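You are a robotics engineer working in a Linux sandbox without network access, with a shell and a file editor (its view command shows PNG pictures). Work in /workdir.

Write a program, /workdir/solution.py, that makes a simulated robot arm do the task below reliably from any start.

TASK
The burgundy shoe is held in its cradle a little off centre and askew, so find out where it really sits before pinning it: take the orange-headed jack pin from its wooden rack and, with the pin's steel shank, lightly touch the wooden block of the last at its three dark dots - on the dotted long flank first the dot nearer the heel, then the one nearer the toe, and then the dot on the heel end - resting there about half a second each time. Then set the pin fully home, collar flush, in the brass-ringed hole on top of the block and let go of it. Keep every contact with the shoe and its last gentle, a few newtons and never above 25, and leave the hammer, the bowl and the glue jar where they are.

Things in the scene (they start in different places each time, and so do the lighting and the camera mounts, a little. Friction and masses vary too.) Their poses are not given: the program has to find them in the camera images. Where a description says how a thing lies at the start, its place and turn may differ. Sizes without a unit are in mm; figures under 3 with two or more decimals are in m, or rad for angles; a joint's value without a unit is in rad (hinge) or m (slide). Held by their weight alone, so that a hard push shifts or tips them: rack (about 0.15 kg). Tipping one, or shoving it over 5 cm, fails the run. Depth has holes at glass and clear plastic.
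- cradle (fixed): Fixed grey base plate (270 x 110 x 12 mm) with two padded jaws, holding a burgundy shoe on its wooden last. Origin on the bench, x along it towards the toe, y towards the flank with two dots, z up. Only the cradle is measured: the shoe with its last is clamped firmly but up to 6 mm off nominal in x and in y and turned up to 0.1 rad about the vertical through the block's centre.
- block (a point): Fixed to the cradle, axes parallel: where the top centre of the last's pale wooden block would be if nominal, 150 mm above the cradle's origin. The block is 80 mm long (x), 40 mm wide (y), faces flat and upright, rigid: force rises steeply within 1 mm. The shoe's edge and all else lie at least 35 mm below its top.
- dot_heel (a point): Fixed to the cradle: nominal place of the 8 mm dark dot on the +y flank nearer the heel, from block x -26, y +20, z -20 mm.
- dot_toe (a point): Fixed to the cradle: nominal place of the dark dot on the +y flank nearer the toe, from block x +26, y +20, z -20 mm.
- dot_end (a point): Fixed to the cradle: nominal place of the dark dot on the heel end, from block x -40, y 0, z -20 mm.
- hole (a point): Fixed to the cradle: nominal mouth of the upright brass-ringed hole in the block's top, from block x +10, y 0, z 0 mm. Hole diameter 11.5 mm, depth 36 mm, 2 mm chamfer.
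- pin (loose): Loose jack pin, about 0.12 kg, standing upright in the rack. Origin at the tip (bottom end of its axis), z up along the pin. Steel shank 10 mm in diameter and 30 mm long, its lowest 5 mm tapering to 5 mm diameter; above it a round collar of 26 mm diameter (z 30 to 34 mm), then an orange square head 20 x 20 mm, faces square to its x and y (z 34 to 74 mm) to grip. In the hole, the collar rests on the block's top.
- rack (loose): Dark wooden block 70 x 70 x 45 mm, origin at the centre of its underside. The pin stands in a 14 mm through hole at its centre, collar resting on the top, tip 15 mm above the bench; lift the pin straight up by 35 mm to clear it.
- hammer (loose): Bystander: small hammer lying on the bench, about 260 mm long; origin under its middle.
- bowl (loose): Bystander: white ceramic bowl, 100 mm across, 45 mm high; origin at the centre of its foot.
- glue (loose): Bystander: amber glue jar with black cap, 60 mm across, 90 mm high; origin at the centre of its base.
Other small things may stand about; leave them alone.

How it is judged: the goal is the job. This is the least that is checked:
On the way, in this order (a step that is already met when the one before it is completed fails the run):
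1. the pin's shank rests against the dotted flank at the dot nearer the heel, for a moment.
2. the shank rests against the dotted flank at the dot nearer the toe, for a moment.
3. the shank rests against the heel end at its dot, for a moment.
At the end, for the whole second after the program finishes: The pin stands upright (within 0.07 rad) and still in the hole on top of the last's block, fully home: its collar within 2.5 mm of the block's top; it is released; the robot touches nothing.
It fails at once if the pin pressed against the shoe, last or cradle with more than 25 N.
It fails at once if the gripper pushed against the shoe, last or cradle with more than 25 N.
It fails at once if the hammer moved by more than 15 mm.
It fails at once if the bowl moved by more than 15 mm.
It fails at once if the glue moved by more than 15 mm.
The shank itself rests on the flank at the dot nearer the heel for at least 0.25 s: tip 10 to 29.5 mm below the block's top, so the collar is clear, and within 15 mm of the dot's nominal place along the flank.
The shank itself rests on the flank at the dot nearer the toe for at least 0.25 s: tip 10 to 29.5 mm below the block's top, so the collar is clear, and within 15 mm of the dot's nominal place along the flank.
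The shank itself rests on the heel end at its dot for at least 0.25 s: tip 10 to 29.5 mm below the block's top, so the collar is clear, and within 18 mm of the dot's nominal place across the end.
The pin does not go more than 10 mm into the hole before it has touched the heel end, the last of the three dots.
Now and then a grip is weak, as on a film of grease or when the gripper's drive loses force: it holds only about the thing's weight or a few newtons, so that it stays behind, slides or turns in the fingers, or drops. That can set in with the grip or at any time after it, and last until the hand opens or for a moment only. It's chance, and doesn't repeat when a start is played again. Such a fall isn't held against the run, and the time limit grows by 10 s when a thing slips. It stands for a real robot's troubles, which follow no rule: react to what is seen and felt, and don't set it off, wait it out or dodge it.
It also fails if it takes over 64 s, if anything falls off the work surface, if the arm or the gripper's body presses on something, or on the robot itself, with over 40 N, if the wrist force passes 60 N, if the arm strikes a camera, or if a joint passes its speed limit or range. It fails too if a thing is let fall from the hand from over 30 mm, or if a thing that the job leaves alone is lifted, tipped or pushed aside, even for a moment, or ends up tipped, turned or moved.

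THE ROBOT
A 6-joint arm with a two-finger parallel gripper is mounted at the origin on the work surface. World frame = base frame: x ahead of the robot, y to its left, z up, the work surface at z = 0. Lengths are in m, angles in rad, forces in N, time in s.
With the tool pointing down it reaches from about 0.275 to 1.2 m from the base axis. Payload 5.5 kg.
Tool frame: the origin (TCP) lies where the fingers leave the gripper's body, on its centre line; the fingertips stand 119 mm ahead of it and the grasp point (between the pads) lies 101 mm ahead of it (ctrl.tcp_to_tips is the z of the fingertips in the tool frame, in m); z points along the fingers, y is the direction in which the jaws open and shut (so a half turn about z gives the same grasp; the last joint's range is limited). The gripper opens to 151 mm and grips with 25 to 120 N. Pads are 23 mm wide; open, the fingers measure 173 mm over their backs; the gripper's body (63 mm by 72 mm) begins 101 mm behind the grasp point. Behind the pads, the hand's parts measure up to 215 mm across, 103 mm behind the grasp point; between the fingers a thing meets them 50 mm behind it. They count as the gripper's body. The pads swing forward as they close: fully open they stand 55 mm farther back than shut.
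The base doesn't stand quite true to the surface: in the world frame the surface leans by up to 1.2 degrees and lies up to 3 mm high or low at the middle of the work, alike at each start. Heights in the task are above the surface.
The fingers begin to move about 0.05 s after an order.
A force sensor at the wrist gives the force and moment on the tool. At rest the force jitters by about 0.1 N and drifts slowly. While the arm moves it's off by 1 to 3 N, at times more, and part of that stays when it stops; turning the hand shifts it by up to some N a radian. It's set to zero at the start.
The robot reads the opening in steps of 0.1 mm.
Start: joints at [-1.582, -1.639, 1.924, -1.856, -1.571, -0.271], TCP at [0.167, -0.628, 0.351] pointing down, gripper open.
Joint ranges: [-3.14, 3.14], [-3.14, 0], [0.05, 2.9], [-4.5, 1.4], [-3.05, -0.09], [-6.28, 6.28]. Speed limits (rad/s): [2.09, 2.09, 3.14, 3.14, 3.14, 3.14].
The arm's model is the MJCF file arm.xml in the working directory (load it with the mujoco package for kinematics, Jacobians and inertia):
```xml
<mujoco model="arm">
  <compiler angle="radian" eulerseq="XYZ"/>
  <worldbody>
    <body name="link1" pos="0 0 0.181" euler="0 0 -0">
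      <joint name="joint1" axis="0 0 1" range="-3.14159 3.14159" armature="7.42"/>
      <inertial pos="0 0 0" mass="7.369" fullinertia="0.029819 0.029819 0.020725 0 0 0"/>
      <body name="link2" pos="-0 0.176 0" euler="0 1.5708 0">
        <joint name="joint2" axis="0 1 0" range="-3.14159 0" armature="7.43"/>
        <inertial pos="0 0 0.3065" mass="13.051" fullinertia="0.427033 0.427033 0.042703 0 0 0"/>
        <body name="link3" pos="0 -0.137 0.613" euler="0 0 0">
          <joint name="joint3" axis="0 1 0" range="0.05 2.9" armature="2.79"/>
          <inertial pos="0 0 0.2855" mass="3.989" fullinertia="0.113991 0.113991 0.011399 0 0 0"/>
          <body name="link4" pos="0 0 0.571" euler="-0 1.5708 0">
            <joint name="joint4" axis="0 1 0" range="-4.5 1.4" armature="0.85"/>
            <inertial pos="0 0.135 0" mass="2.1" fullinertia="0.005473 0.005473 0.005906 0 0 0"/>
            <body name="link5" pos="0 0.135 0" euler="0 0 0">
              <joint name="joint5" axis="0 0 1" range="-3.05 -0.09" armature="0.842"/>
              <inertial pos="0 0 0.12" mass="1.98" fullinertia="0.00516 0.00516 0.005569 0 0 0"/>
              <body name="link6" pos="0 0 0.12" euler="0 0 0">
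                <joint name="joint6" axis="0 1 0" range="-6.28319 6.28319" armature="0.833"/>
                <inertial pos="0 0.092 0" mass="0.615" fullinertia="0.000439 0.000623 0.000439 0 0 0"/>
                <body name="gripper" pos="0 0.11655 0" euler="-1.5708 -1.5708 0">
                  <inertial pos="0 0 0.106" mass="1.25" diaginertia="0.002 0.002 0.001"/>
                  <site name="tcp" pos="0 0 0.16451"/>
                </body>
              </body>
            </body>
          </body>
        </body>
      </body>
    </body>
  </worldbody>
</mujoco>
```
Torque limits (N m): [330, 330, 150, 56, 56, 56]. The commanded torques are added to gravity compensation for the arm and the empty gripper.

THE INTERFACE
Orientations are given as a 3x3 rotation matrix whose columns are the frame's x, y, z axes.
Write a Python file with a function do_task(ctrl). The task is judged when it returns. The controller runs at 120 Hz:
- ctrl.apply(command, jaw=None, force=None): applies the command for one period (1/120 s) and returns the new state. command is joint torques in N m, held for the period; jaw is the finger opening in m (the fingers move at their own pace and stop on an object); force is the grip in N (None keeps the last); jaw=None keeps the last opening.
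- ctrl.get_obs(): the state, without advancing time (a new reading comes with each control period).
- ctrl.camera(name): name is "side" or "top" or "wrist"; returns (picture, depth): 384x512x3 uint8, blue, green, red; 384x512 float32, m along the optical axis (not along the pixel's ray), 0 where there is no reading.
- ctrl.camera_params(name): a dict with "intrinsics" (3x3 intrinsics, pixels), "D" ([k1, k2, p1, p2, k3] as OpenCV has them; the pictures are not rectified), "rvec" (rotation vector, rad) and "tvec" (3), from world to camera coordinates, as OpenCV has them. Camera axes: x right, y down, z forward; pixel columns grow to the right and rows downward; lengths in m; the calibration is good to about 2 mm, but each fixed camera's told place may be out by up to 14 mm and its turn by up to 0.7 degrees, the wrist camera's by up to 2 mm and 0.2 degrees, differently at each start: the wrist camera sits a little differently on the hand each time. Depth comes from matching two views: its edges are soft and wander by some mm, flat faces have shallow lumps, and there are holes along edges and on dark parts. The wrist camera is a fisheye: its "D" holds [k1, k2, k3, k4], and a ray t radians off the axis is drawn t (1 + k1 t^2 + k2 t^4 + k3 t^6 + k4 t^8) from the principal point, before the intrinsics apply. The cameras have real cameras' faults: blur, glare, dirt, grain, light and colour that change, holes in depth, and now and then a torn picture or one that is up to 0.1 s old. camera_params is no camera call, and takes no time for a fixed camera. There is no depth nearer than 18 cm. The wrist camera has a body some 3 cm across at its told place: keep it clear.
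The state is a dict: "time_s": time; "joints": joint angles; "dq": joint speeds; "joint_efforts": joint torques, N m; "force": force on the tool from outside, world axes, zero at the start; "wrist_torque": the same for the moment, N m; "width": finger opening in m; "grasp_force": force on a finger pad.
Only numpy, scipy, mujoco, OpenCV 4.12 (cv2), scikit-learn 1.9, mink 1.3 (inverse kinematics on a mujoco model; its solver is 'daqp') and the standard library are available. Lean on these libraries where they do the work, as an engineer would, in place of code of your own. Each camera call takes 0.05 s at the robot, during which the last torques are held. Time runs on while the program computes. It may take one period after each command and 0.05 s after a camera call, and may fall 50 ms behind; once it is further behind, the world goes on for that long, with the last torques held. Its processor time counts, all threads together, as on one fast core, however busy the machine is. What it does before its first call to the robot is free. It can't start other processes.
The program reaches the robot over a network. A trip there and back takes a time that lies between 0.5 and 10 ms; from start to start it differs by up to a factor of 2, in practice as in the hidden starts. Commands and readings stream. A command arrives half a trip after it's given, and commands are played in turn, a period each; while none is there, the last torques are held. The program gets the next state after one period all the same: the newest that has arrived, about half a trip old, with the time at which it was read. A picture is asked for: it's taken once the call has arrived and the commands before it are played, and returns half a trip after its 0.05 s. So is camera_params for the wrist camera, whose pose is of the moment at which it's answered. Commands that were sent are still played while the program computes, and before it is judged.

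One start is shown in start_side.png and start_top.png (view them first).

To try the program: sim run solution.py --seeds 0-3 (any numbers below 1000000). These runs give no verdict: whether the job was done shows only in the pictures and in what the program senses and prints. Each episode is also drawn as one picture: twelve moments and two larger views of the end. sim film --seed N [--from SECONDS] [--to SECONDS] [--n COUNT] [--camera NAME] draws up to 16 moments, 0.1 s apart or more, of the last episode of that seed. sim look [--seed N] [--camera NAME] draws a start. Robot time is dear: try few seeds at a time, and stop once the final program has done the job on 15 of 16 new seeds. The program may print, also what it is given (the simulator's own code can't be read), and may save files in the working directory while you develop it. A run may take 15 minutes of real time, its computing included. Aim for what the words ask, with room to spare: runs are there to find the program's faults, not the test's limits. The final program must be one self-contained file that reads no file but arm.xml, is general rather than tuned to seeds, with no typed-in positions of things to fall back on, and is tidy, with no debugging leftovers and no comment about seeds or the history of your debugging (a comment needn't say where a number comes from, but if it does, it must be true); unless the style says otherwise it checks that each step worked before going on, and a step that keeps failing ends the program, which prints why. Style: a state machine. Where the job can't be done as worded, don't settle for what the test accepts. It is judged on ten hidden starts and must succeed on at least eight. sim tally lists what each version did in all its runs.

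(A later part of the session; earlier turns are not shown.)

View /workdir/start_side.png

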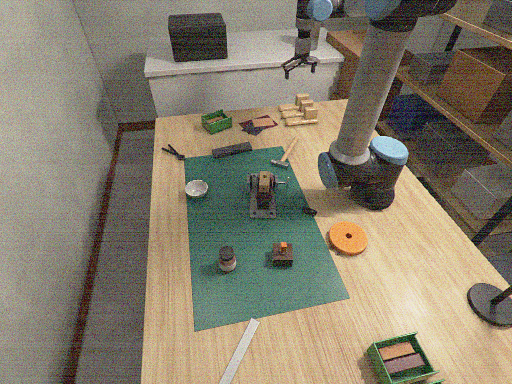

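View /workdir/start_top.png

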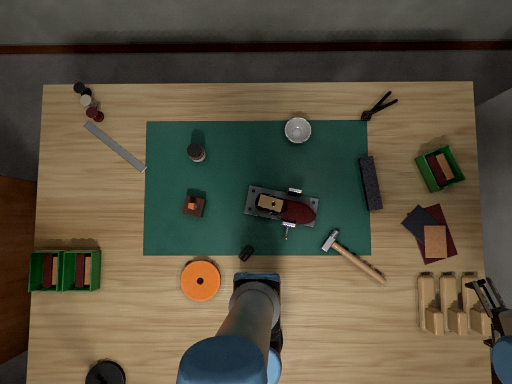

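```bash
cd /workdir; cat > solution.py <<'E'
"""Probe the last's block at its three dots with the jack pin, then set the pin in its hole.

Poses are 4x4 matrices in the bench frame: the robot's base frame, levelled to the
work surface as the wrist camera sees it. Lengths are in m, forces in N, times in s.
"""
import itertools
from collections import Counter, deque

import cv2
import mink
import mujoco
import numpy as np
from scipy.interpolate import CubicSpline
from scipy.optimize import least_squares
from scipy.spatial import cKDTree
from scipy.spatial.transform import Rotation

DT = 1 / 120
UP = np.array([0.0, 0.0, 1.0])

# The pin, measured along its axis from the tip.
SHANK_RADIUS, SHANK_LENGTH = 0.005, 0.030
COLLAR_RADIUS, COLLAR_TOP = 0.013, 0.034
HEAD_HALF, HEAD_CENTRE, PIN_LENGTH = 0.010, 0.054, 0.074
RACK_HEIGHT = 0.045

# The block, in its own frame: origin at the top centre, x towards the toe.
BLOCK_LENGTH, BLOCK_WIDTH, BLOCK_HEIGHT = 0.080, 0.040, 0.150
HOLE_X = 0.010
DOTS = (  # name, place, outward normal of the face
    ("heel dot", np.array([-0.026, 0.020, 0.0]), np.array([0.0, 1.0, 0.0])),
    ("toe dot", np.array([0.026, 0.020, 0.0]), np.array([0.0, 1.0, 0.0])),
    ("end dot", np.array([-0.040, 0.0, 0.0]), np.array([-1.0, 0.0, 0.0])),
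)
TOUCH_DEPTH = 0.025  # of the tip: the taper ends level with the dots' centres
STANDOFF = 0.007
TOUCH_FORCE, SEAT_FORCE, REST_TIME = 3.0, 5.0, 0.5

# The hand, in the tool frame.
GRIP, JAW_OPEN = 60.0, 0.038
GRASP_Z, TIPS_Z, PAD_HALF = 0.101, 0.119, 0.0115
HAND_BOXES = np.array([  # centre and half size, with a margin
    [[0, 0, 0.1005], [0.013, 0.032, 0.0195]],  # pads
    [[0, 0, 0.065], [0.022, 0.052, 0.022]],  # knuckles
    [[0, 0, -0.010], [0.038, 0.075, 0.055]],  # links and body
    [[0, 0, -0.002], [0.030, 0.110, 0.020]],  # widest parts
    [[0, 0, -0.200], [0.060, 0.060, 0.140]],  # wrist
    [[0.097, 0.025, -0.105], [0.035, 0.035, 0.035]],  # camera
])
HAND_CORNERS = np.array([centre + half * sign for centre, half in HAND_BOXES
                         for sign in itertools.product((-1, 1), repeat=3)])
SPEED_LIMITS = np.array([2.09, 2.09, 3.14, 3.14, 3.14, 3.14])


class StepFailed(Exception):
    """A step did not work; `then` names the state to go on with (default: the same one)."""

    def __init__(self, reason, then=None):
        super().__init__(reason)
        self.then = then


class Slip(Exception):
    """The pin has moved in the fingers or left them, or the grip has gone weak."""


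# ---------------------------------------------------------------- geometry

def pose(position=(0, 0, 0), rotvec=(0, 0, 0)):
    T = np.eye(4)
    T[:3, :3] = Rotation.from_rotvec(rotvec).as_matrix()
    T[:3, 3] = position
    return T


def shift(x=0.0, y=0.0, z=0.0):
    return pose((x, y, z))


def turn(x=0.0, y=0.0, z=0.0):
    return pose(rotvec=(x, y, z))


def to_parent(T, points):
    return points @ T[:3, :3].T + T[:3, 3]


def to_local(T, points):
    return (points - T[:3, 3]) @ T[:3, :3]


def rotation_between(A, B):
    return Rotation.from_matrix(B[:3, :3] @ A[:3, :3].T).as_rotvec()


def yaw_of(T):
    return np.arctan2(T[1, 0], T[0, 0])


def wrap(angle):
    return (angle + np.pi) % (2 * np.pi) - np.pi


def flat_distance(points, centre):
    return np.hypot(points[..., 0] - centre[0], points[..., 1] - centre[1])


def thinned(points, count):
    return points[np.linspace(0, len(points) - 1, min(count, len(points))).astype(int)]


def head_of(pin):
    return to_parent(pin, HEAD_CENTRE * UP)


def differ(pin_a, pin_b, distance, angle):
    return (np.linalg.norm(head_of(pin_a) - head_of(pin_b)) > distance
            or np.linalg.norm(pin_a[:3, 2] - pin_b[:3, 2]) > angle)


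inv = np.linalg.inv
DOWN = turn(x=np.pi)


# ---------------------------------------------------------------- the arm

class Arm:
    """Computed-torque servo with free moves and force-controlled pressing."""

    KP, KD = 400.0, 32.0
    FORCE_RATE = 7.0  # 1/s: how fast a force error is worked off
    BUMP_FORCE = 10.0

    def __init__(self, ctrl):
        self.model = mujoco.MjModel.from_xml_path("arm.xml")
        self.model.opt.gravity[:] = 0  # the robot compensates gravity itself
        self.data = mujoco.MjData(self.model)
        self.kinematics = mink.Configuration(self.model)
        self.ik_task = mink.FrameTask("tcp", "site", position_cost=1.0, orientation_cost=0.5)
        self.ik_limits = [mink.ConfigurationLimit(self.model, min_distance_from_limits=0.1),
                          mink.VelocityLimit(self.model, {f"joint{i}": 0.5 for i in range(1, 7)})]
        self.ctrl = ctrl
        self.from_base = np.eye(4)
        self.jaw = JAW_OPEN
        self.min_grip = self.min_width = -np.inf
        self.slipped = False
        self.torques = deque(maxlen=12)
        self.forces = deque(maxlen=12)
        self._read(ctrl.get_obs())
        self.q_ref = self.data.qpos.copy()

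    def level(self, bench):
        """Work from now on in the frame `bench`, given in the base frame."""
        self.from_base = inv(bench)
        link = self.model.body("link1")
        link.pos[:] = to_parent(self.from_base, link.pos)
        link.quat[:] = Rotation.from_matrix(self.from_base[:3, :3]).as_quat(scalar_first=True)
        self._read(self.obs)

    def fk(self, q):
        self.kinematics.update(q)
        return self.kinematics.get_transform_frame_to_world("tcp", "site").as_matrix()

    def ik(self, tool, seed=None):
        """Joint angles for a tool pose, or None if it is out of reach."""
        seed = self.q_ref if seed is None else seed
        self.kinematics.update(seed)
        self.ik_task.set_target(mink.SE3.from_matrix(tool))
        for _ in range(30):
            step = mink.solve_ik(self.kinematics, [self.ik_task], 1.0, "daqp", 1e-6,
                                 limits=self.ik_limits)
            self.kinematics.integrate_inplace(step, 1.0)
            if np.abs(step).max() < 1e-3:
                break
        if np.linalg.norm(self.ik_task.compute_error(self.kinematics)) > 1e-4:
            return None
        return self.kinematics.q

    def comfortable(self, q):
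        """Whether the arm keeps well away from itself, the bench and wrist singularities."""
        self.kinematics.update(q)
        wrist = self.kinematics.data.xpos[4:7]
        return (0.5 < q[2] < 2.6 and -2.75 < q[4] < -0.4 and wrist[:, 2].min() > 0.16
                and flat_distance(wrist, (0, 0)).min() > 0.24)

    @property
    def target(self):
        return self.fk(self.q_ref)

    @property
    def tool(self):
        return self.fk(self.data.qpos)

    def force(self, samples=3):
        return np.mean(list(self.forces)[-samples:], axis=0)

    def watch_grip(self, min_grip=-np.inf, min_width=-np.inf):
        """Have motions stop with Slip once the grip or the opening falls below these."""
        self.min_grip, self.min_width, self.slipped = min_grip, min_width, False

    def _read(self, obs):
        self.obs = obs
        self.data.qpos[:], self.data.qvel[:] = obs["joints"], obs["dq"]
        mujoco.mj_forward(self.model, self.data)
        self.forces.append(self.from_base[:3, :3] @ obs["force"])
        self.slipped |= obs["grasp_force"] < self.min_grip or obs["width"] < self.min_width

    def _send(self, torque):
        self._read(self.ctrl.apply(torque, jaw=self.jaw, force=GRIP))

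    def _servo(self, speed=0.0, acceleration=0.0):
        wanted = (acceleration + self.KP * (self.q_ref - self.data.qpos)
                  + self.KD * (speed - self.data.qvel))
        torque = np.zeros(6)
        mujoco.mj_mulM(self.model, self.data, torque, wanted)
        self.torques.append(torque + self.data.qfrc_bias)
        self._send(self.torques[-1])

    def wait(self, duration):
        for _ in range(round(duration / DT)):
            self._servo()

    def look(self, camera):
        """Take a picture at rest. The mean torque is what is held meanwhile."""
        self.wait(0.11)
        self._send(np.mean(self.torques, axis=0))
        picture, depth = self.ctrl.camera(camera)
        params = self.ctrl.camera_params(camera)
        return View(camera, picture, depth, params, self.from_base)

    def follow(self, knots, speed, acceleration, guarded):
        """Run along joint-space knots with a minimum-jerk timing.

        Returns False if a guarded move was stopped by a bump.
        """
        path = CubicSpline(np.linspace(0, 1, len(knots)), knots)
        length = np.linalg.norm(np.diff([self.fk(q)[:3, 3] for q in knots], axis=0), axis=1).sum()
        sweep = (np.abs(path(np.linspace(0, 1, 20), 1)) / SPEED_LIMITS).max()
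        duration = max(0.25, 1.875 * length / speed, np.sqrt(5.8 * length / acceleration),
                       1.875 * sweep / 0.65, np.sqrt(5.8 * sweep / 2.0))
        rest_force = self.force()
        u, rate, braking, bumped = 0.0, 1.0, 0.0, False
        while u < 1 and rate > 0:
            bumped |= guarded and np.linalg.norm(self.force() - rest_force) > self.BUMP_FORCE
            if bumped or self.slipped:
                braking = 1 / (0.05 if bumped else min(0.4, duration / 4))
            rate = max(0.0, rate - braking * DT)
            u = min(1.0, u + rate * DT / duration)
            s = u ** 3 * (10 - 15 * u + 6 * u * u)
            slope = 30 * (u * (1 - u)) ** 2 / duration
            bend = 60 * u * (1 - u) * (1 - 2 * u) / duration ** 2
            ds, dds = slope * rate, bend * rate ** 2 - slope * braking
            self.q_ref = path(s)
            self._servo(path(s, 1) * ds, path(s, 1) * dds + path(s, 2) * ds ** 2)
        if self.slipped:
            raise Slip("the grip gave way")
        return not bumped

    def solve(self, tool, seed=None):
        q = self.ik(tool, seed)
        if q is None:
            raise StepFailed("a pose is out of reach")
        return q

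    def line(self, goal, speed=0.15, acceleration=1.2):
        """Move the tool straight to `goal`; on a bump, go back and fail."""
        start = self.target
        offset, rotvec = goal[:3, 3] - start[:3, 3], rotation_between(start, goal)
        if np.linalg.norm(offset) < 2e-4 and np.linalg.norm(rotvec) < 2e-3:
            return
        knots = [self.q_ref]
        for s in (1 / 3, 2 / 3, 1):
            tool = pose(rotvec=s * rotvec) @ start
            tool[:3, 3] = start[:3, 3] + s * offset
            knots.append(self.solve(tool, knots[-1]))
        if not self.follow(knots, speed, acceleration, guarded=True):
            self.follow([self.q_ref, knots[0]], speed, acceleration, guarded=False)
            raise StepFailed("bumped into something")

    def press(self, hold, direction, speed, force, give_way):
        """Creep along `direction` and settle at `force`, yielding (pin tip, force) each period.

        `speed` is a function of the tip's place. With `give_way`, side forces move the pin too.
        """
        self.wait(0.12)
        zero = self.force(10)
        jacobian, mobility = np.zeros((6, 6)), np.zeros((6, 6))
        while True:
            tip = (self.tool @ hold)[:3, 3]
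            mujoco.mj_jac(self.model, self.data, jacobian[:3], jacobian[3:], tip,
                          self.model.body("gripper").id)
            mujoco.mj_solveM(self.model, self.data, mobility, jacobian)
            gain = self.FORCE_RATE * (mobility @ jacobian.T)[:3, :3] / self.KP
            felt = self.force() - zero
            pressed = -felt @ direction
            yield tip, pressed
            free = speed(tip) * np.clip(1 - pressed / (0.7 * force), 0, 1)
            velocity = direction * (free + direction @ gain @ direction * (force - pressed))
            side = felt + pressed * direction
            size = np.linalg.norm(side)
            if give_way and size > 0.6:
                velocity += side * (1 - 0.6 / size) * (side @ gain @ side) / size ** 2
            rates = np.linalg.solve(jacobian, np.r_[velocity, 0, 0, 0])
            self.q_ref = self.q_ref + rates * DT
            self._servo(rates)


# ---------------------------------------------------------------- perception

class View:
    """A picture with a 3D point for each pixel (NaN where there is no depth)."""

    rays = {}

    def __init__(self, camera, picture, depth, params, from_base):
        self.picture, self.depth = picture, depth
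        self.K, self.D = params["intrinsics"], params["D"]
        if camera not in self.rays:
            undistort = cv2.fisheye.undistortPoints if camera == "wrist" else cv2.undistortPoints
            pixels = np.indices(depth.shape, float)[::-1].reshape(2, -1).T.copy()
            xy = undistort(pixels[:, None], self.K, self.D).reshape(*depth.shape, 2)
            self.rays[camera] = np.dstack([xy, np.ones(depth.shape)])
        self.ray = self.rays[camera]
        self.camera = from_base @ inv(pose(np.ravel(params["tvec"]), np.ravel(params["rvec"])))
        self.xyz = to_parent(self.camera, self.ray * np.where(depth > 0, depth, np.nan)[..., None])

    def surface(self):
        """The points, without those smeared across depth edges."""
        filled = np.where(self.depth > 0, self.depth, cv2.medianBlur(self.depth, 3))
        step = cv2.morphologyEx(filled, cv2.MORPH_GRADIENT, np.ones((3, 3)))
        return self.xyz[step < 0.03 * self.depth]

    def find_bench(self):
        """Pose of the work surface, from a trimmed plane fit."""
        points = self.xyz[::4, ::4].reshape(-1, 3)
        points = points[(np.abs(points[:, 2]) < 0.04) & (flat_distance(points, (0, 0)) < 1.0)]
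        if len(points) < 500:
            raise StepFailed("the bench is not in view")
        A = np.c_[points[:, :2], np.ones(len(points))]
        keep = np.ones(len(points), bool)
        for _ in range(8):
            plane = np.linalg.lstsq(A[keep], points[keep, 2], rcond=None)[0]
            error = np.abs(points[:, 2] - A @ plane)
            keep = error < 3.7 * np.median(error[keep])
        return pose((0, 0, plane[2]), (plane[1], -plane[0], 0))

    def correct(self, T):
        self.camera = T @ self.camera
        self.xyz = to_parent(T, self.xyz)

    def levelled(self):
        self.correct(inv(self.find_bench()))
        return self

    def at_height(self, row, col, height):
        ray = self.camera[:3, :3] @ self.ray[row, col]
        return self.camera[:3, 3] + ray * (height - self.camera[2, 3]) / ray[2]

    def orangeness(self):
        blue, green, red = cv2.split(cv2.GaussianBlur(self.picture.astype("f4"), (0, 0), 1.0))
        return np.minimum(red - green, 1.5 * (green - blue))


def peaks(image, threshold, count):
    """Rows and columns of the strongest local maxima."""
    rows, cols = np.nonzero((image == cv2.dilate(image, np.ones((9, 9)))) & (image > threshold))
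    order = np.argsort(-image[rows, cols])[:count]
    return list(zip(rows[order], cols[order]))


def find_block(view, height_tolerance, size_tolerance):
    """Pose of the block: a plateau of the right height and size, the shoe's toe beyond its +x."""
    height = view.xyz[..., 2]
    plateau = (height > BLOCK_HEIGHT - height_tolerance) & (height < BLOCK_HEIGHT + 0.025)
    count, labels, stats, _ = cv2.connectedComponentsWithStats(
        cv2.morphologyEx(plateau.astype("u1"), cv2.MORPH_CLOSE, np.ones((3, 3))))
    lower = view.xyz[(height > 0.04) & (height < 0.125)]
    found = []
    for label in np.flatnonzero(stats[1:, cv2.CC_STAT_AREA] > 40) + 1:
        top = view.xyz[plateau & (labels == label)]
        centre, (length, width), angle = cv2.minAreaRect(top[:, :2].astype("f4"))
        if length < width:
            length, width, angle = width, length, angle + 90
        block = pose((*centre, np.median(top[:, 2])), np.radians(angle) * UP)
        x, y, _ = to_local(block, lower).T
        shoe = x[(np.abs(y) < 0.03) & (np.abs(x) > 0.07) & (np.abs(x) < 0.14)]
        misfit = max(abs(length - BLOCK_LENGTH), abs(width - BLOCK_WIDTH))
        if misfit < size_tolerance and len(shoe) > 20 and np.hypot(*centre) > 0.275:
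            found.append((misfit, block if shoe.mean() > 0 else block @ turn(z=np.pi)))
    if not found:
        raise StepFailed("the last's block is not to be seen")
    return min(found, key=lambda item: item[0])[1]


def find_racked_pin(view):
    """Rough place of the pin's head: an orange spot on a small plateau of the rack's height."""
    points = view.xyz[view.xyz[..., 2] > -0.03]
    tree = cKDTree(points[:, :2], balanced_tree=False)
    orange = view.orangeness()
    contrast = orange - cv2.blur(orange, (15, 15))
    found = []
    for row, col in peaks(contrast, 8, 40):
        head = view.at_height(row, col, RACK_HEIGHT + 0.04)
        near = points[tree.query_ball_point(head[:2], 0.08)]
        radius = flat_distance(near, head)
        rack, around = near[(radius > 0.018) & (radius < 0.032), 2], near[radius > 0.06, 2]
        if len(rack) > 10 and len(around) > 10:
            misfit = np.median(np.abs(rack - RACK_HEIGHT)) + np.median(np.abs(around))
            if misfit < 0.025:
                found.append((contrast[row, col] / (misfit + 0.005), head))
    if not found:
        raise StepFailed("the pin in its rack is not to be seen")
    return max(found, key=lambda item: item[0])[1]


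def pin_distance(points):
    """Signed distance to the pin's surface, of points in the pin's frame."""
    def solid(*excess):
        excess = np.array(excess)
        return np.linalg.norm(np.maximum(excess, 0), axis=0) + np.minimum(excess.max(axis=0), 0)

    x, y, z = points.T
    radius = np.hypot(x, y)
    shank = solid(radius - np.clip(0.0025 + z / 2, 0.0025, SHANK_RADIUS),
                  np.maximum(-z, z - COLLAR_TOP))
    collar = solid(radius - COLLAR_RADIUS, np.maximum(SHANK_LENGTH - z, z - COLLAR_TOP))
    head = solid(np.abs(x) - HEAD_HALF, np.abs(y) - HEAD_HALF,
                 np.maximum(SHANK_LENGTH - z, z - PIN_LENGTH))
    return np.minimum(np.minimum(shank, collar), head)


def pin_samples():
    """Points spread over the pin's surface, with their outward normals."""
    across = np.linspace(-0.007, 0.007, 5)
    rows = [(x, y, PIN_LENGTH, 0, 0, 1) for x in across for y in across]
    for c, s in ((1, 0), (0, 1), (-1, 0), (0, -1)):
        rows += [(HEAD_HALF * c - t * s, HEAD_HALF * s + t * c, z, c, s, 0)
                 for t in across for z in np.linspace(0.037, 0.071, 10)]
    for angle in np.linspace(0, 2 * np.pi, 12, endpoint=False):
        c, s = np.cos(angle), np.sin(angle)
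        rows += [(SHANK_RADIUS * c, SHANK_RADIUS * s, z, c, s, 0)
                 for z in np.linspace(0.006, 0.026, 8)]
    rows = np.array(rows)
    return rows[:, :3], rows[:, 3:]


PIN_POINTS, PIN_NORMALS = pin_samples()
ALL_AXES, BETWEEN_PADS = [0, 1, 2, 3, 4, 5], [0, 2, 4]


def fit_pin(points, guess, axes, scale):
    """Move the pin from `guess`, along and about the given axes of its head, onto the points."""
    head = guess @ shift(z=HEAD_CENTRE)
    local = to_local(head, points)
    units = np.array([1e-3, 1e-3, 1e-3, 0.04, 0.04, 0.04])

    def motion(x):
        full = np.zeros(6)
        full[axes] = x
        return pose(*(full * units).reshape(2, 3))

    def residuals(x):
        return pin_distance(to_local(motion(x), local) + HEAD_CENTRE * UP) / scale

    fit = least_squares(residuals, np.zeros(len(axes)), loss="cauchy", max_nfev=15, ftol=1e-3)
    return head @ motion(fit.x) @ shift(z=-HEAD_CENTRE)


def agreement(view, pin):
    """Share of the pin's facing surface that the wrist depth confirms, less what it refutes."""
    in_camera = inv(view.camera) @ pin
    points = to_parent(in_camera, PIN_POINTS)
    facing = -np.sum(PIN_NORMALS @ in_camera[:3, :3].T * points, 1) / np.linalg.norm(points, axis=1)
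    points, facing = points[facing > 0.25], facing[facing > 0.25]
    pixels = cv2.fisheye.projectPoints(points[:, None], np.zeros(3), np.zeros(3), view.K, view.D)[0]
    col, row = np.clip(np.rint(pixels[:, 0]), 0, np.array(view.depth.shape[::-1]) - 1).astype(int).T
    seen = view.depth[row, col]
    gap = (seen - points[:, 2]) * facing
    score = (np.abs(gap) < 0.002) - 1.0 * (gap > 0.005)
    return np.average(score[seen > 0], weights=facing[seen > 0]) if np.mean(seen > 0) > 0.3 else 0.0


def best_pin(view, points, guesses, axes=ALL_AXES):
    """The best fit from any of the guesses, or None if the depth does not bear it out."""
    if len(points) < 40:
        return None
    fits = [fit_pin(thinned(points, 250), guess, axes, 0.002) for guess in guesses]
    pin = max(fits, key=lambda fit: agreement(view, fit))
    close = points[pin_distance(to_local(pin, points)) < 0.004]
    if len(close) < 40:
        return None
    pin = fit_pin(thinned(close, 600), pin, axes, 0.0007)
    return pin if agreement(view, pin) > 0.6 else None


class Scene:
    """What stands on the bench, as points: from the wrist where it has looked, else from above."""

    def __init__(self, overview):
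        points = overview.xyz[::2, ::2].reshape(-1, 3)
        self.rough = points[(points[:, 2] > 0.025) & (points[:, 2] < 0.2)]
        self.fine = np.empty((0, 3))

    def add(self, points):
        seen = cKDTree(points[::10, :2], balanced_tree=False)
        self.rough = self.rough[seen.query(self.rough[:, :2], distance_upper_bound=0.02)[0] > 0.02]
        self.fine = np.vstack([self.fine, points[(points[:, 2] > 0.006) & (points[:, 2] < 0.2)][::3]])

    def remove_pin(self, pin):
        self.fine = self.fine[pin_distance(to_local(pin, self.fine)) > 0.006]

    def new(self, points):
        """Those of the points at which nothing was seen before."""
        tree = cKDTree(self.fine, balanced_tree=False)
        return points[tree.query(points, distance_upper_bound=0.003)[0] > 0.003]

    def hand_clear(self, tool):
        if to_parent(tool, HAND_CORNERS)[:, 2].min() < 0.001:
            return False
        local = to_local(tool, np.vstack([self.fine, self.rough]))
        local = local[(np.abs(local[:, :2]) < 0.14).all(axis=1) & (local[:, 2] < TIPS_Z + 0.002)]
        return sum((np.abs(local - centre) < half).all(axis=1).sum()
                   for centre, half in HAND_BOXES) < 4


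# ---------------------------------------------------------------- the task

class Job:
    """The state machine. Each state is a method that returns the name of the next one."""

    MAX_FAILURES = 4

    def __init__(self, ctrl):
        self.arm = Arm(ctrl)
        self.failures = Counter()
        self.ceiling = BLOCK_HEIGHT + 0.02  # the hand and the pin travel above this
        self.first_views = {}
        self.scene = None
        self.block = None
        self.rack = None  # mouth of the rack's hole
        self.spot = None  # where to look for the pin's head
        self.floor = None  # what the pin stands in, as a height; None if it has fallen
        self.pin = None  # the pin's pose when last let go or seen free
        self.hold = None  # the pin's pose in the tool frame, while it is held
        self.pin_yaw = None  # how the held pin is turned while it works on the block
        self.contacts = []  # the pin's axis at each dot, in the block's frame

    def run(self):
        state = "survey"
        while state != "done":
            try:
                following = getattr(self, state)()
            except (StepFailed, Slip) as trouble:
                print(f"{self.arm.obs['time_s']:5.1f} s  {state}: {trouble}")
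                self.failures[state] += 1
                if self.failures[state] >= self.MAX_FAILURES:
                    print(f"giving up: '{state}' keeps failing ({trouble})")
                    break
                following = "check_grip" if isinstance(trouble, Slip) else trouble.then or state
            state = following
        self.arm.wait(0.2)

    # ---- states

    def survey(self):
        """Find the block and the pin roughly with a fixed camera."""
        self.first_views = {name: self.arm.look(name).levelled() for name in ("top", "side")}
        view = self.first_views["side" if self.failures["survey"] % 2 else "top"]
        self.block = find_block(view, 0.02, 0.02)
        self.spot, self.floor = find_racked_pin(view), RACK_HEIGHT
        self.overview = view
        return "measure_block"

    def measure_block(self):
        """Measure the bench's plane and the block's pose with the wrist camera."""
        self.travel(self.view_pose(self.block[:3, 3], 0.16 + 0.015 * self.failures["measure_block"]))
        views = [self.arm.look("wrist") for _ in range(2)]
        bench = views[0].find_bench()
        for view in views:
            view.correct(inv(bench))
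        first, second = (find_block(view, 0.006, 0.007) for view in views)
        if differ(first, second, 0.002, 1) or abs(wrap(yaw_of(first) - yaw_of(second))) > 0.04:
            raise StepFailed("two pictures of the block disagree")
        if abs(wrap(yaw_of(first) - yaw_of(self.block))) > 1:
            raise StepFailed("the cameras disagree on which end is the toe")
        self.arm.level(bench)
        error = first[:3, 3] - self.block[:3, 3]
        self.overview.correct(shift(*error[:2]))
        self.spot[:2] += error[:2]
        self.block = first
        self.scene = Scene(self.overview)
        self.scene.add(self.beyond_fingers(views[0]))
        return "locate_pin"

    def locate_pin(self):
        """Measure the free pin's pose from above; finish if it is home after the three touches."""
        self.travel(self.view_pose(self.spot, 0.18))
        for _ in range(2):
            view = self.arm.look("wrist")
            points = self.beyond_fingers(view)
            pin = self.recognise_pin(view, points)
            if pin is not None:
                break
        else:
            raise StepFailed("the pin is not where it was expected", "search")
        self.pin = pin
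        if len(self.contacts) == len(DOTS) and self.is_home(pin):
            print(f"{self.arm.obs['time_s']:5.1f} s  the pin is home")
            return "done"
        self.scene.add(points)
        self.scene.remove_pin(pin)
        return "approach"

    def approach(self):
        """Bring the open hand in front of the pin, look again, and put the pads round its head."""
        hold = self.plan_grasp()
        self.travel(self.pin @ inv(hold) @ shift(z=-0.06))
        view = self.arm.look("wrist")
        points = self.beyond_fingers(view)
        near = (pin_distance(to_local(self.pin, points)) < 0.008) & (
            points[:, 2] > (self.floor or 0.0) + 0.006)
        pin = best_pin(view, points[near], [self.pin])
        if pin is None or differ(pin, self.pin, 0.008, 0.25):
            raise StepFailed("the pin looks different from close by", "locate_pin")
        if self.floor is not None and pin[2, 2] > np.cos(0.06):
            pin = pose(head_of(pin), yaw_of(pin) * UP) @ shift(z=-HEAD_CENTRE)
            if self.floor == RACK_HEIGHT:
                self.rack = to_parent(pin, SHANK_LENGTH * UP)
        grasp = pin @ inv(hold)
        grasp[2, 3] += max(0.0, 0.001 - to_parent(grasp, HAND_CORNERS)[:, 2].min())
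        self.arm.line(grasp @ shift(z=-0.045))
        self.arm.line(grasp, speed=0.12)
        self.pin, self.hold = pin, inv(grasp) @ pin
        return "grip"

    def grip(self):
        """Close the hand, and check the grip's width and force."""
        self.arm.jaw = 0.0
        for _ in range(16):
            self.arm.wait(0.05)
            if self.arm.obs["grasp_force"] > 0.9 * GRIP:
                break
        self.arm.wait(0.1)
        width, force = self.arm.obs["width"], self.arm.obs["grasp_force"]
        if not 0.016 < width < 0.0215:
            self.release()
            raise StepFailed(f"the fingers closed to {width * 1e3:.1f} mm", "locate_pin")
        if force < 0.8 * GRIP:
            self.open_hand()
            raise StepFailed(f"the grip is only {force:.0f} N")
        return "lift"

    def lift(self):
        """Raise the pin a little, and check that it has come along."""
        start = self.arm.target
        self.arm.line(shift(z=0.014) @ start)
        hold = self.see_hold()
        if (hold is None or differ(hold, self.hold, 0.006, 0.25)
                or self.arm.obs["grasp_force"] < 0.5 * GRIP):
            self.arm.line(start, speed=0.03)
            self.release()
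            raise StepFailed("the pin did not come along firmly", "locate_pin")
        self.hold = hold
        self.arm.watch_grip(min_grip=0.5 * GRIP)
        return "carry"

    def carry(self):
        """Take the pin, upright, to above its next place at the block."""
        places = [self.beside_dot(i, 0.0) for i in range(len(self.contacts), len(DOTS))]
        places.append(to_parent(self.block, np.array([HOLE_X, 0, -SHANK_LENGTH])))
        self.pin_yaw = self.plan_yaw(places, yaw_of(self.block) + np.pi)
        if len(self.contacts) == len(DOTS):
            return "insert"
        start = self.beside_dot(len(self.contacts), STANDOFF)
        self.travel(self.tool_for([*start[:2], self.ceiling]))
        self.check_hold()
        return "touch"

    def touch(self):
        """Rest the shank against the next dot, and note where the face is."""
        index = len(self.contacts)
        name, _, normal = DOTS[index]
        outward = self.block[:3, :3] @ normal
        start, expected = self.beside_dot(index, STANDOFF), self.beside_dot(index, 0.0)
        self.arm.line(self.tool_for(start), speed=0.12)
        samples, rested = [], 0.0
        for tip, force in self.arm.press(self.hold, -outward, lambda _: 0.006, TOUCH_FORCE, False):
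            samples = samples + [(force, *tip)] if force > 0.5 else []
            rested = rested + DT if force > TOUCH_FORCE / 2 else 0.0
            if rested > REST_TIME or self.arm.slipped or (tip - expected) @ outward < -0.007:
                break
        self.back_off(self.tool_for(start))
        self.check_hold()
        if rested <= REST_TIME:
            raise StepFailed(f"nothing was felt at the {name}")
        # The pads give under load, so the face is where the force extrapolates to zero.
        samples = np.array(samples)
        contact = np.polyfit(samples[:, 0], samples[:, 1:], 1)[1]
        error = (contact - expected) @ outward
        if abs(error) > 0.006:
            raise StepFailed(f"the {name} was felt {error * 1e3:.1f} mm from where it was seen")
        self.contacts.append(to_local(self.block, expected + error * outward))
        print(f"{self.arm.obs['time_s']:5.1f} s  touched the {name} with {samples[-1, 0]:.1f} N, "
              f"{error * 1e3:+.1f} mm from where it was seen")
        if len(self.contacts) == len(DOTS):
            return "insert"
        next_normal = DOTS[index + 1][2]
        if next_normal @ normal < 0.5:
            corner = ((normal + next_normal) * (SHANK_RADIUS + STANDOFF) - TOUCH_DEPTH * UP
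                      + (normal + next_normal) * [BLOCK_LENGTH / 2, BLOCK_WIDTH / 2, 0])
            self.arm.line(self.tool_for(to_parent(self.block, corner)), speed=0.2)
        return "touch"

    def insert(self):
        """Set the pin in the hole that the three touches point to, and let go."""
        mouth = self.hole()
        retry = self.failures["insert"]
        if retry:
            mouth = mouth + 0.003 * np.array([np.cos(2.1 * retry), np.sin(2.1 * retry), 0])
        self.set_into(mouth)
        self.ceiling = mouth[2] + PIN_LENGTH - SHANK_LENGTH + 0.015
        self.floor = mouth[2]
        return "locate_pin"

    def check_grip(self):
        """After a slip, see whether the pin is still held and choose how to go on."""
        self.arm.watch_grip()
        hold = self.see_hold()
        if hold is None:
            self.arm.wait(0.3)
            if self.arm.obs["width"] > 0.012:
                raise StepFailed("something is in the fingers, but the pin cannot be made out")
            self.hold = None
            self.arm.jaw = JAW_OPEN
            return "search"
        self.hold = hold
        self.arm.watch_grip(min_width=0.012)
        return "carry" if len(self.contacts) == len(DOTS) else "put_back"

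    def put_back(self):
        """Stand the pin in its rack again, to take a fresh grip."""
        self.pin_yaw = self.plan_yaw([self.rack - SHANK_LENGTH * UP], yaw_of(self.arm.tool @ self.hold))
        self.set_into(self.rack)
        self.floor = RACK_HEIGHT
        return "approach"

    def search(self):
        """Swing the arm out of the way and look for an orange spot that was not there at first."""
        azimuth = np.arctan2(self.block[1, 3], self.block[0, 3])
        self.travel(turn(z=azimuth - 0.8) @ shift(x=0.55, z=0.36)
                    @ turn(z=yaw_of(self.block) + np.pi - azimuth) @ DOWN)
        name = "side" if self.failures["locate_pin"] % 2 == 0 and self.failures["locate_pin"] else "top"
        for name in (name, "top" if name == "side" else "side"):
            spot = self.spot_pin(name)
            if spot is not None:
                self.spot, self.floor = spot, None
                return "locate_pin"
        raise StepFailed("the pin is not to be seen")

    # ---- seeing

    def beyond_fingers(self, view):
        points = view.surface()
        return points[to_local(self.arm.tool, points)[:, 2] > TIPS_Z + 0.005]

    def recognise_pin(self, view, points):
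        """Fit the pin near `spot`: upright if it stands in a hole, any way round if it fell."""
        points = points[(flat_distance(points, self.spot) < 0.075)
                        & (points[:, 2] > (self.floor or 0.009) + 0.006)]
        if self.floor is None:
            points = self.scene.new(points)
        centre = self.spot
        for radius in (0.035, 0.02):
            near = points[flat_distance(points, centre) < radius]
            if len(near) < 30:
                return None
            centre = np.array([*np.median(near[:, :2], axis=0), np.percentile(near[:, 2], 75)])
        guesses = [pose(centre, yaw * UP) @ shift(z=-PIN_LENGTH) for yaw in (0, 0.5, 1.0)]
        if self.floor is None:
            guesses += [pose(centre - HEAD_HALF * UP, yaw * UP) @ turn(y=pitch) @ shift(z=-HEAD_CENTRE)
                        for yaw in np.arange(8) * np.pi / 4 for pitch in (np.pi / 2, np.pi / 3)]
        return best_pin(view, points[flat_distance(points, centre) < 0.065], guesses)

    def spot_pin(self, name):
        """Place of the most orange spot that is new in a fixed camera's picture, or None."""
        view, first = self.arm.look(name).levelled(), self.first_views[name]
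        before = cv2.dilate(first.orangeness(), np.ones((3, 3)))
        before[flat_distance(first.xyz, self.rack) < 0.04] = 0
        for row, col in peaks(view.orangeness() - np.maximum(before, 0), 12, 10):
            patch = view.xyz[max(row - 2, 0):row + 3, max(col - 2, 0):col + 3, 2]
            height = np.nanmedian(patch) if np.isfinite(patch).any() else 2 * HEAD_HALF
            spot = view.at_height(row, col, height)
            if -0.01 < height < 0.21 and flat_distance(spot, (0, 0)) > 0.25:
                spot[:2] += (self.block - find_block(first, 0.02, 0.03))[:2, 3]
                return spot
        return None

    def see_hold(self):
        """The pin's pose in the tool frame as the wrist camera sees it, or None."""
        for _ in range(2):
            view = self.arm.look("wrist")
            if self.arm.obs["width"] < 0.012:
                return None
            view.correct(inv(self.arm.tool))
            points = view.surface()
            points = points[(np.abs(points[:, 1]) < 0.006)
                            & (np.linalg.norm(points - GRASP_Z * UP, axis=1) < 0.06)]
            # The pads centre the head and square it up; it can only slide and turn between them.
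            axis, head = self.hold[:3, 2], head_of(self.hold)
            guess = (pose((head[0], 0, head[2]), (0, np.arctan2(-axis[0], -axis[2]), 0))
                     @ DOWN @ shift(z=-HEAD_CENTRE))
            hold = best_pin(view, points, [guess], BETWEEN_PADS)
            if hold is None or differ(hold, guess, 0.003, 0.1):
                hold = best_pin(view, points, [
                    guess @ shift(z=HEAD_CENTRE) @ turn(y=angle) @ shift(z=-HEAD_CENTRE - slide)
                    for angle in (0, -0.5, 0.5) for slide in (0, 0.012, 0.024)], BETWEEN_PADS)
            if hold is not None:
                return hold
        return None

    def check_hold(self):
        for _ in range(2):
            hold = self.see_hold()
            if hold is not None and not differ(hold, self.hold, 0.0015, 0.04):
                return
        raise Slip("the pin has moved in the fingers")

    def is_home(self, pin):
        collar = to_parent(pin, SHANK_LENGTH * UP)
        return (flat_distance(collar, self.hole()) < 0.008 and pin[2, 2] > np.cos(0.1)
                and collar[2] - self.block[2, 3] < 0.002)

    # ---- planning

    def view_pose(self, point, distance):
        """A tool pose with the wrist camera about over `point`, on the heel's side of the hand."""
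        height = max(point[2] + distance, self.ceiling + TIPS_Z + 0.002)
        return (pose((*point[:2], height), (yaw_of(self.block) + np.pi) * UP)
                @ DOWN @ shift(-0.075, -0.025))

    def beside_dot(self, index, gap):
        """Where the pin's tip is when the shank stands `gap` off a dot."""
        _, place, normal = DOTS[index]
        return to_parent(self.block, place + normal * (SHANK_RADIUS + gap) - TOUCH_DEPTH * UP)

    def hole(self):
        """The hole's mouth, from the flank's line and the end face as they were felt."""
        heel, toe, end = (contact * [1, 1, 0] for contact in self.contacts)
        along = (toe - heel) / np.linalg.norm(toe - heel)
        across = np.cross(UP, along)
        return to_parent(self.block, along * (end @ along + SHANK_RADIUS + BLOCK_LENGTH / 2 + HOLE_X)
                         + across * (heel @ across - SHANK_RADIUS - BLOCK_WIDTH / 2))

    def tool_for(self, tip, yaw=None):
        """The tool pose that has the held pin upright with its tip at `tip`."""
        return pose(tip, (self.pin_yaw if yaw is None else yaw) * UP) @ inv(self.hold)

    def reachable(self, tool):
        q = self.arm.ik(tool)
        return q is not None and self.arm.comfortable(q)

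    def plan_yaw(self, tips, preferred):
        """A turn of the upright pin at which the hand has room at all these places."""
        for offset in np.radians([0, 180, 90, -90, 45, -45, 135, -135]):
            tools = [self.tool_for(tip, preferred + offset) for tip in tips]
            if all(self.scene.hand_clear(tool) and self.reachable(tool) for tool in tools):
                return preferred + offset
        raise StepFailed("there is no room for the hand with the pin upright")

    def plan_grasp(self):
        """The best clear grasp on two faces of the head, as the pin's pose in the tool frame."""
        options = []
        for quarter, lean in itertools.product(range(4), np.radians(np.arange(-90, 91, 10))):
            reach = (TIPS_Z - GRASP_Z) * np.cos(lean) + PAD_HALF * abs(np.sin(lean))
            tool = (self.pin @ turn(z=quarter * np.pi / 2)
                    @ shift(z=max(COLLAR_TOP + 0.003 + reach, HEAD_CENTRE))
                    @ turn(y=lean) @ DOWN @ shift(z=-GRASP_Z))
            tilt = np.arccos(np.clip(-tool[2, 2], -1, 1))
            twist = abs(wrap(yaw_of(tool) - yaw_of(self.block) - np.pi))
            if tilt < np.radians(55):
                options.append((lean ** 2 + 1.5 * tilt ** 2 + 0.02 * twist, tool))
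        for _, tool in sorted(options, key=lambda option: option[0]):
            for rise in (0, 0.004, 0.008, 0.011, 0.014):
                grasp = shift(z=rise) @ tool
                if self.scene.hand_clear(grasp):
                    if self.scene.hand_clear(grasp @ shift(z=-0.04)) and self.reachable(grasp):
                        return inv(grasp) @ self.pin
                    break
        raise StepFailed("there is no room to grasp the pin", "locate_pin")

    # ---- moving

    def raised(self, tool):
        """The tool pose, lifted as far as needed for hand and pin to clear the ceiling."""
        lowest = to_parent(tool, HAND_CORNERS)[:, 2].min()
        if self.hold is not None:
            lowest = min(lowest, to_parent(tool @ self.hold, PIN_POINTS)[:, 2].min() - 0.006)
        return shift(z=max(0.0, self.ceiling - lowest)) @ tool

    def travel(self, goal):
        """Go up, across above everything on the bench, and down to `goal`."""
        arm, start = self.arm, self.arm.target
        if (flat_distance(goal[:3, 3], start[:3, 3]) > 0.01
                or np.linalg.norm(rotation_between(start, goal)) > 0.2):
            arm.line(self.raised(start), speed=0.35)
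            knots = np.linspace(arm.q_ref, arm.solve(self.raised(goal)), 5)
            for knot in knots[1:-1]:
                knot[:] = arm.solve(self.raised(arm.fk(knot)), knot)
            arm.follow(knots, 0.8, 1.5, guarded=False)
        arm.line(goal, speed=0.3)

    def back_off(self, goal):
        """Leave a contact, even if the grip has just given way."""
        slipped, limits = self.arm.slipped, (self.arm.min_grip, self.arm.min_width)
        self.arm.watch_grip()
        self.arm.line(goal)
        self.arm.watch_grip(*limits)
        if slipped:
            raise Slip("the grip gave way")

    def set_into(self, mouth):
        """Lower the pin into an upright hole until its collar rests, and let go."""
        above = mouth + 0.015 * UP
        self.travel(self.tool_for(above))
        self.check_hold()
        self.arm.line(self.tool_for(mouth + 0.002 * UP), speed=0.05)
        self.arm.watch_grip()

        def speed(tip):
            return np.interp(mouth[2] - tip[2], [0.006, 0.009, 0.025, 0.028],
                             [0.007, 0.025, 0.025, 0.003])

        depths = deque(maxlen=round(0.3 / DT))
        for tip, force in itertools.islice(
                self.arm.press(self.hold, -UP, speed, SEAT_FORCE, True), round(7 / DT)):
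            depths.append(mouth[2] - tip[2])
            stalled = len(depths) == depths.maxlen and np.ptp(depths) < 0.0002
            if (stalled and force > 0.7 * SEAT_FORCE) or depths[-1] > SHANK_LENGTH + 0.003:
                break
        hold = self.see_hold()
        pin = self.arm.tool @ (self.hold if hold is None else hold)
        if mouth[2] - pin[2, 3] < SHANK_LENGTH / 2:
            self.arm.line(shift(z=depths[-1] + 0.015) @ self.arm.target)
            self.arm.watch_grip(min_width=0.012)
            raise StepFailed("the pin did not go into the hole")
        self.pin = pose(mouth - SHANK_LENGTH * UP, yaw_of(pin) * UP)
        self.release()

    def open_hand(self):
        self.arm.watch_grip()
        self.arm.jaw = JAW_OPEN
        for _ in range(20):
            self.arm.wait(0.05)
            if self.arm.obs["width"] > JAW_OPEN - 0.002:
                return
        raise StepFailed("the hand does not open")

    def release(self):
        """Let go of the pin and draw the hand back from it."""
        self.open_hand()
        self.hold, self.spot = None, head_of(self.pin)
        self.arm.line(self.arm.target @ shift(z=-0.06), speed=0.2)


def do_task(ctrl):
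    Job(ctrl).run()
E
cat > off.py <<'E'
import pickle,time,numpy as np,cv2
import solution as S
np.set_printoptions(precision=4,suppress=True,linewidth=200)
def load(s): return pickle.load(open(f'd/s{s}.pkl','rb'))
class C:
    def __init__(s,o): s.o=o
    def get_obs(s): return s.o
def V(p,T=np.eye(4)): return S.View(p[0],p[1],p[2],p[3],T)
E
python - <<'E'
from off import *
for s in range(4):
    o=load(s); P=o['pics']
    for i in (0,1):
        t=time.time(); v=V(P[i]).levelled()
        try: b=S.find_block(v,.02,.02); print(s,P[i][0],b[:3,3],S.yaw_of(b),S.find_racked_pin(v),time.time()-t)
        except Exception as e: print(s,i,repr(e))
    job=S.Job(C(P[0][4])); arm=job.arm
    v=V(P[2]); arm.level(v.find_bench()); v=V(P[2],arm.from_base); job.block=S.find_block(v,.006,.007); print(job.block[:3,3],S.yaw_of(job.block))
    job.spot=S.find_racked_pin(V(P[0]).levelled()); job.floor=.045
    for i in (4,5):
        arm._read(P[i][4]); t=time.time(); v=V(P[i],arm.from_base); pin=job.recognise_pin(v,job.beyond_fingers(v)); print(' pin',S.head_of(pin),pin[:3,2],S.yaw_of(pin)%(np.pi/2),S.agreement(v,pin),time.time()-t)
    job.hold=S.shift(z=.1557)@S.DOWN
    for p in P[7:15]:
        arm._read(p[4]); arm.look=lambda n:V(p,arm.from_base); t=time.time(); h=job.see_hold()
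        if h is not None: print('  hold',S.head_of(h),h[:3,2],S.agreement(V(p,arm.from_base),arm.tool@h),time.time()-t)
    t=time.time(); q=arm.ik(job.view_pose(job.block[:3,3],.16)); print(q,time.time()-t)
E
```

```text
0 top [ 0.518  -0.1579  0.1459] -1.7971678157707767 [0.4907 0.176  0.085 ] 0.23440265655517578
0 1 StepFailed("the last's block is not to be seen")
[ 0.5118 -0.16    0.149 ] -1.7892863236827417
 pin [0.4824 0.1727 0.0679] [0.0318 0.002  0.9995] 0.7544492218260486 0.8001778690557878 0.15733075141906738
 pin [0.4837 0.176  0.0677] [-0.0032  0.0011  1.    ] 0.09127303696159039 0.7993374945953161 0.13610482215881348
  hold [-0.001   0.      0.1035] [-0.0069 -0.     -1.    ] 0.8139361337295451 0.06757783889770508
  hold [-0.0013  0.      0.1033] [ 0.0022 -0.     -1.    ] 0.8178540277431899 0.06786990165710449
  hold [-0.0011  0.      0.1033] [-0.0045 -0.     -1.    ] 0.8343355796962678 0.05343818664550781
  hold [-0.001   0.      0.1033] [-0.0106 -0.     -0.9999] 0.8064139068991353 0.05750703811645508
  hold [-0.0012  0.      0.1034] [-0.0031 -0.     -1.    ] 0.8337926479910862 0.06020331382751465
  hold [-0.0009  0.      0.1033] [-0.0081 -0.     -1.    ] 0.7556480305336156 0.06246352195739746
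  hold [-0.001   0.      0.1034] [ 0.0063 -0.     -1.    ] 0.8385518599394105 0.06467103958129883
  hold [-0.0012  0.      0.1033] [-0.0022 -0.     -1.    ] 0.8528503796921433 0.06584787368774414
[-0.7836 -1.8351  2.1524 -1.8748 -1.5757 -2.1358] 0.0033380985260009766
1 top [0.4196 0.0753 0.1467] -1.2717151471586463 [0.367  0.3143 0.085 ] 0.1294403076171875
1 side [0.4213 0.0486 0.148 ] -1.2991275303120227 [0.3704 0.2795 0.085 ] 0.12141537666320801
[0.4281 0.0528 0.1496] -1.2776651483765877
 pin [0.3769 0.2923 0.0688] [-0.0293  0.0078  0.9995] 1.267667427144513 0.7598118918469637 0.1663980484008789
 pin [0.376  0.291  0.0688] [-0.0191 -0.0156  0.9997] 0.09500322206898443 1.0 0.1374964714050293
  hold [-0.0001  0.      0.1021] [-0.0167 -0.     -0.9999] 0.8155234729720445 0.06616902351379395
  hold [0.0001 0.     0.1021] [-0.0051 -0.     -1.    ] 0.8438013105581808 0.061110496520996094
  hold [-0.0002  0.      0.1022] [-0.0135 -0.     -0.9999] 0.8096338300804576 0.06233048439025879
  hold [-0.0001  0.      0.102 ] [ 0.0008 -0.     -1.    ] 0.8505365783669445 0.05560755729675293
  hold [-0.      0.      0.1021] [-0.009 -0.    -1.   ] 0.8253219203525639 0.06193709373474121
  hold [-0.0001  0.      0.102 ] [-0.0007 -0.     -1.    ] 0.8421453860872915 0.05777144432067871
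  hold [0.0001 0.     0.102 ] [-0.01   -0.     -0.9999] 0.8478326210622764 0.06152749061584473
  hold [-0.0001  0.      0.102 ] [-0.0004 -0.     -1.    ] 0.8531563714575776 0.05834197998046875
None 0.010610580444335938
2 top [ 0.6042 -0.0183  0.1481] -1.859091903753408 [0.5307 0.2981 0.085 ] 0.1339890956878662
2 1 StepFailed("the last's block is not to be seen")
[ 0.5918 -0.0229  0.1497] -1.841025418392474
 pin [0.5206 0.2876 0.0685] [ 0.0003 -0.0213  0.9998] 0.858295313945647 0.7201848683747207 0.10075664520263672
 pin [0.5203 0.288  0.0687] [-0.0208 -0.0225  0.9995] 1.5243481371425855 1.0 0.1272268295288086
  hold [-0.0004  0.      0.102 ] [ 0.0002 -0.     -1.    ] 0.8391344811772516 0.06422281265258789
  hold [-0.0004  0.      0.1019] [ 0.0138 -0.     -0.9999] 0.8623600241494143 0.060330867767333984
  hold [-0.0004  0.      0.102 ] [ 0.0046 -0.     -1.    ] 0.8544299502606454 0.05787539482116699
  hold [-0.0004  0.      0.1018] [ 0.0073 -0.     -1.    ] 0.8662658866495351 0.059885263442993164
  hold [-0.0003  0.      0.102 ] [ 0.0004 -0.     -1.    ] 0.8641992693123638 0.056685686111450195
  hold [-0.0002  0.      0.1019] [ 0.0055 -0.     -1.    ] 0.8478048163230874 0.04505658149719238
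  hold [-0.0002  0.      0.102 ] [ 0.0106 -0.     -0.9999] 0.8700273893570927 0.05236244201660156
  hold [-0.0004  0.      0.1019] [ 0.0188 -0.     -0.9998] 0.8922178873021969 0.056427717208862305
[-0.4802 -1.7782  2.1153 -1.8976 -1.5699 -1.7808] 0.0019457340240478516
3 top [0.5173 0.0297 0.1461] -1.5477333975278917 [0.4763 0.3683 0.085 ] 0.08996009826660156
3 side [0.5171 0.0389 0.1466] -1.5826218272992847 [0.4798 0.3761 0.085 ] 0.1217656135559082
[0.5167 0.0387 0.1494] -1.5400810434039283
 pin [0.4788 0.3772 0.0687] [-0.0088  0.0136  0.9999] 1.084024610052271 0.6667601857577249 0.12163496017456055
 pin [0.4779 0.3769 0.0688] [-0.0055 -0.0383  0.9993] 0.048514713690099076 0.9278723108953446 0.14034676551818848
  hold [-0.0005  0.      0.1018] [-0.0057 -0.     -1.    ] 0.8253657256860337 0.09082365036010742
[-0.4328 -1.8936  2.1918 -1.8565 -1.5715 -2.0343] 0.003431081771850586
```

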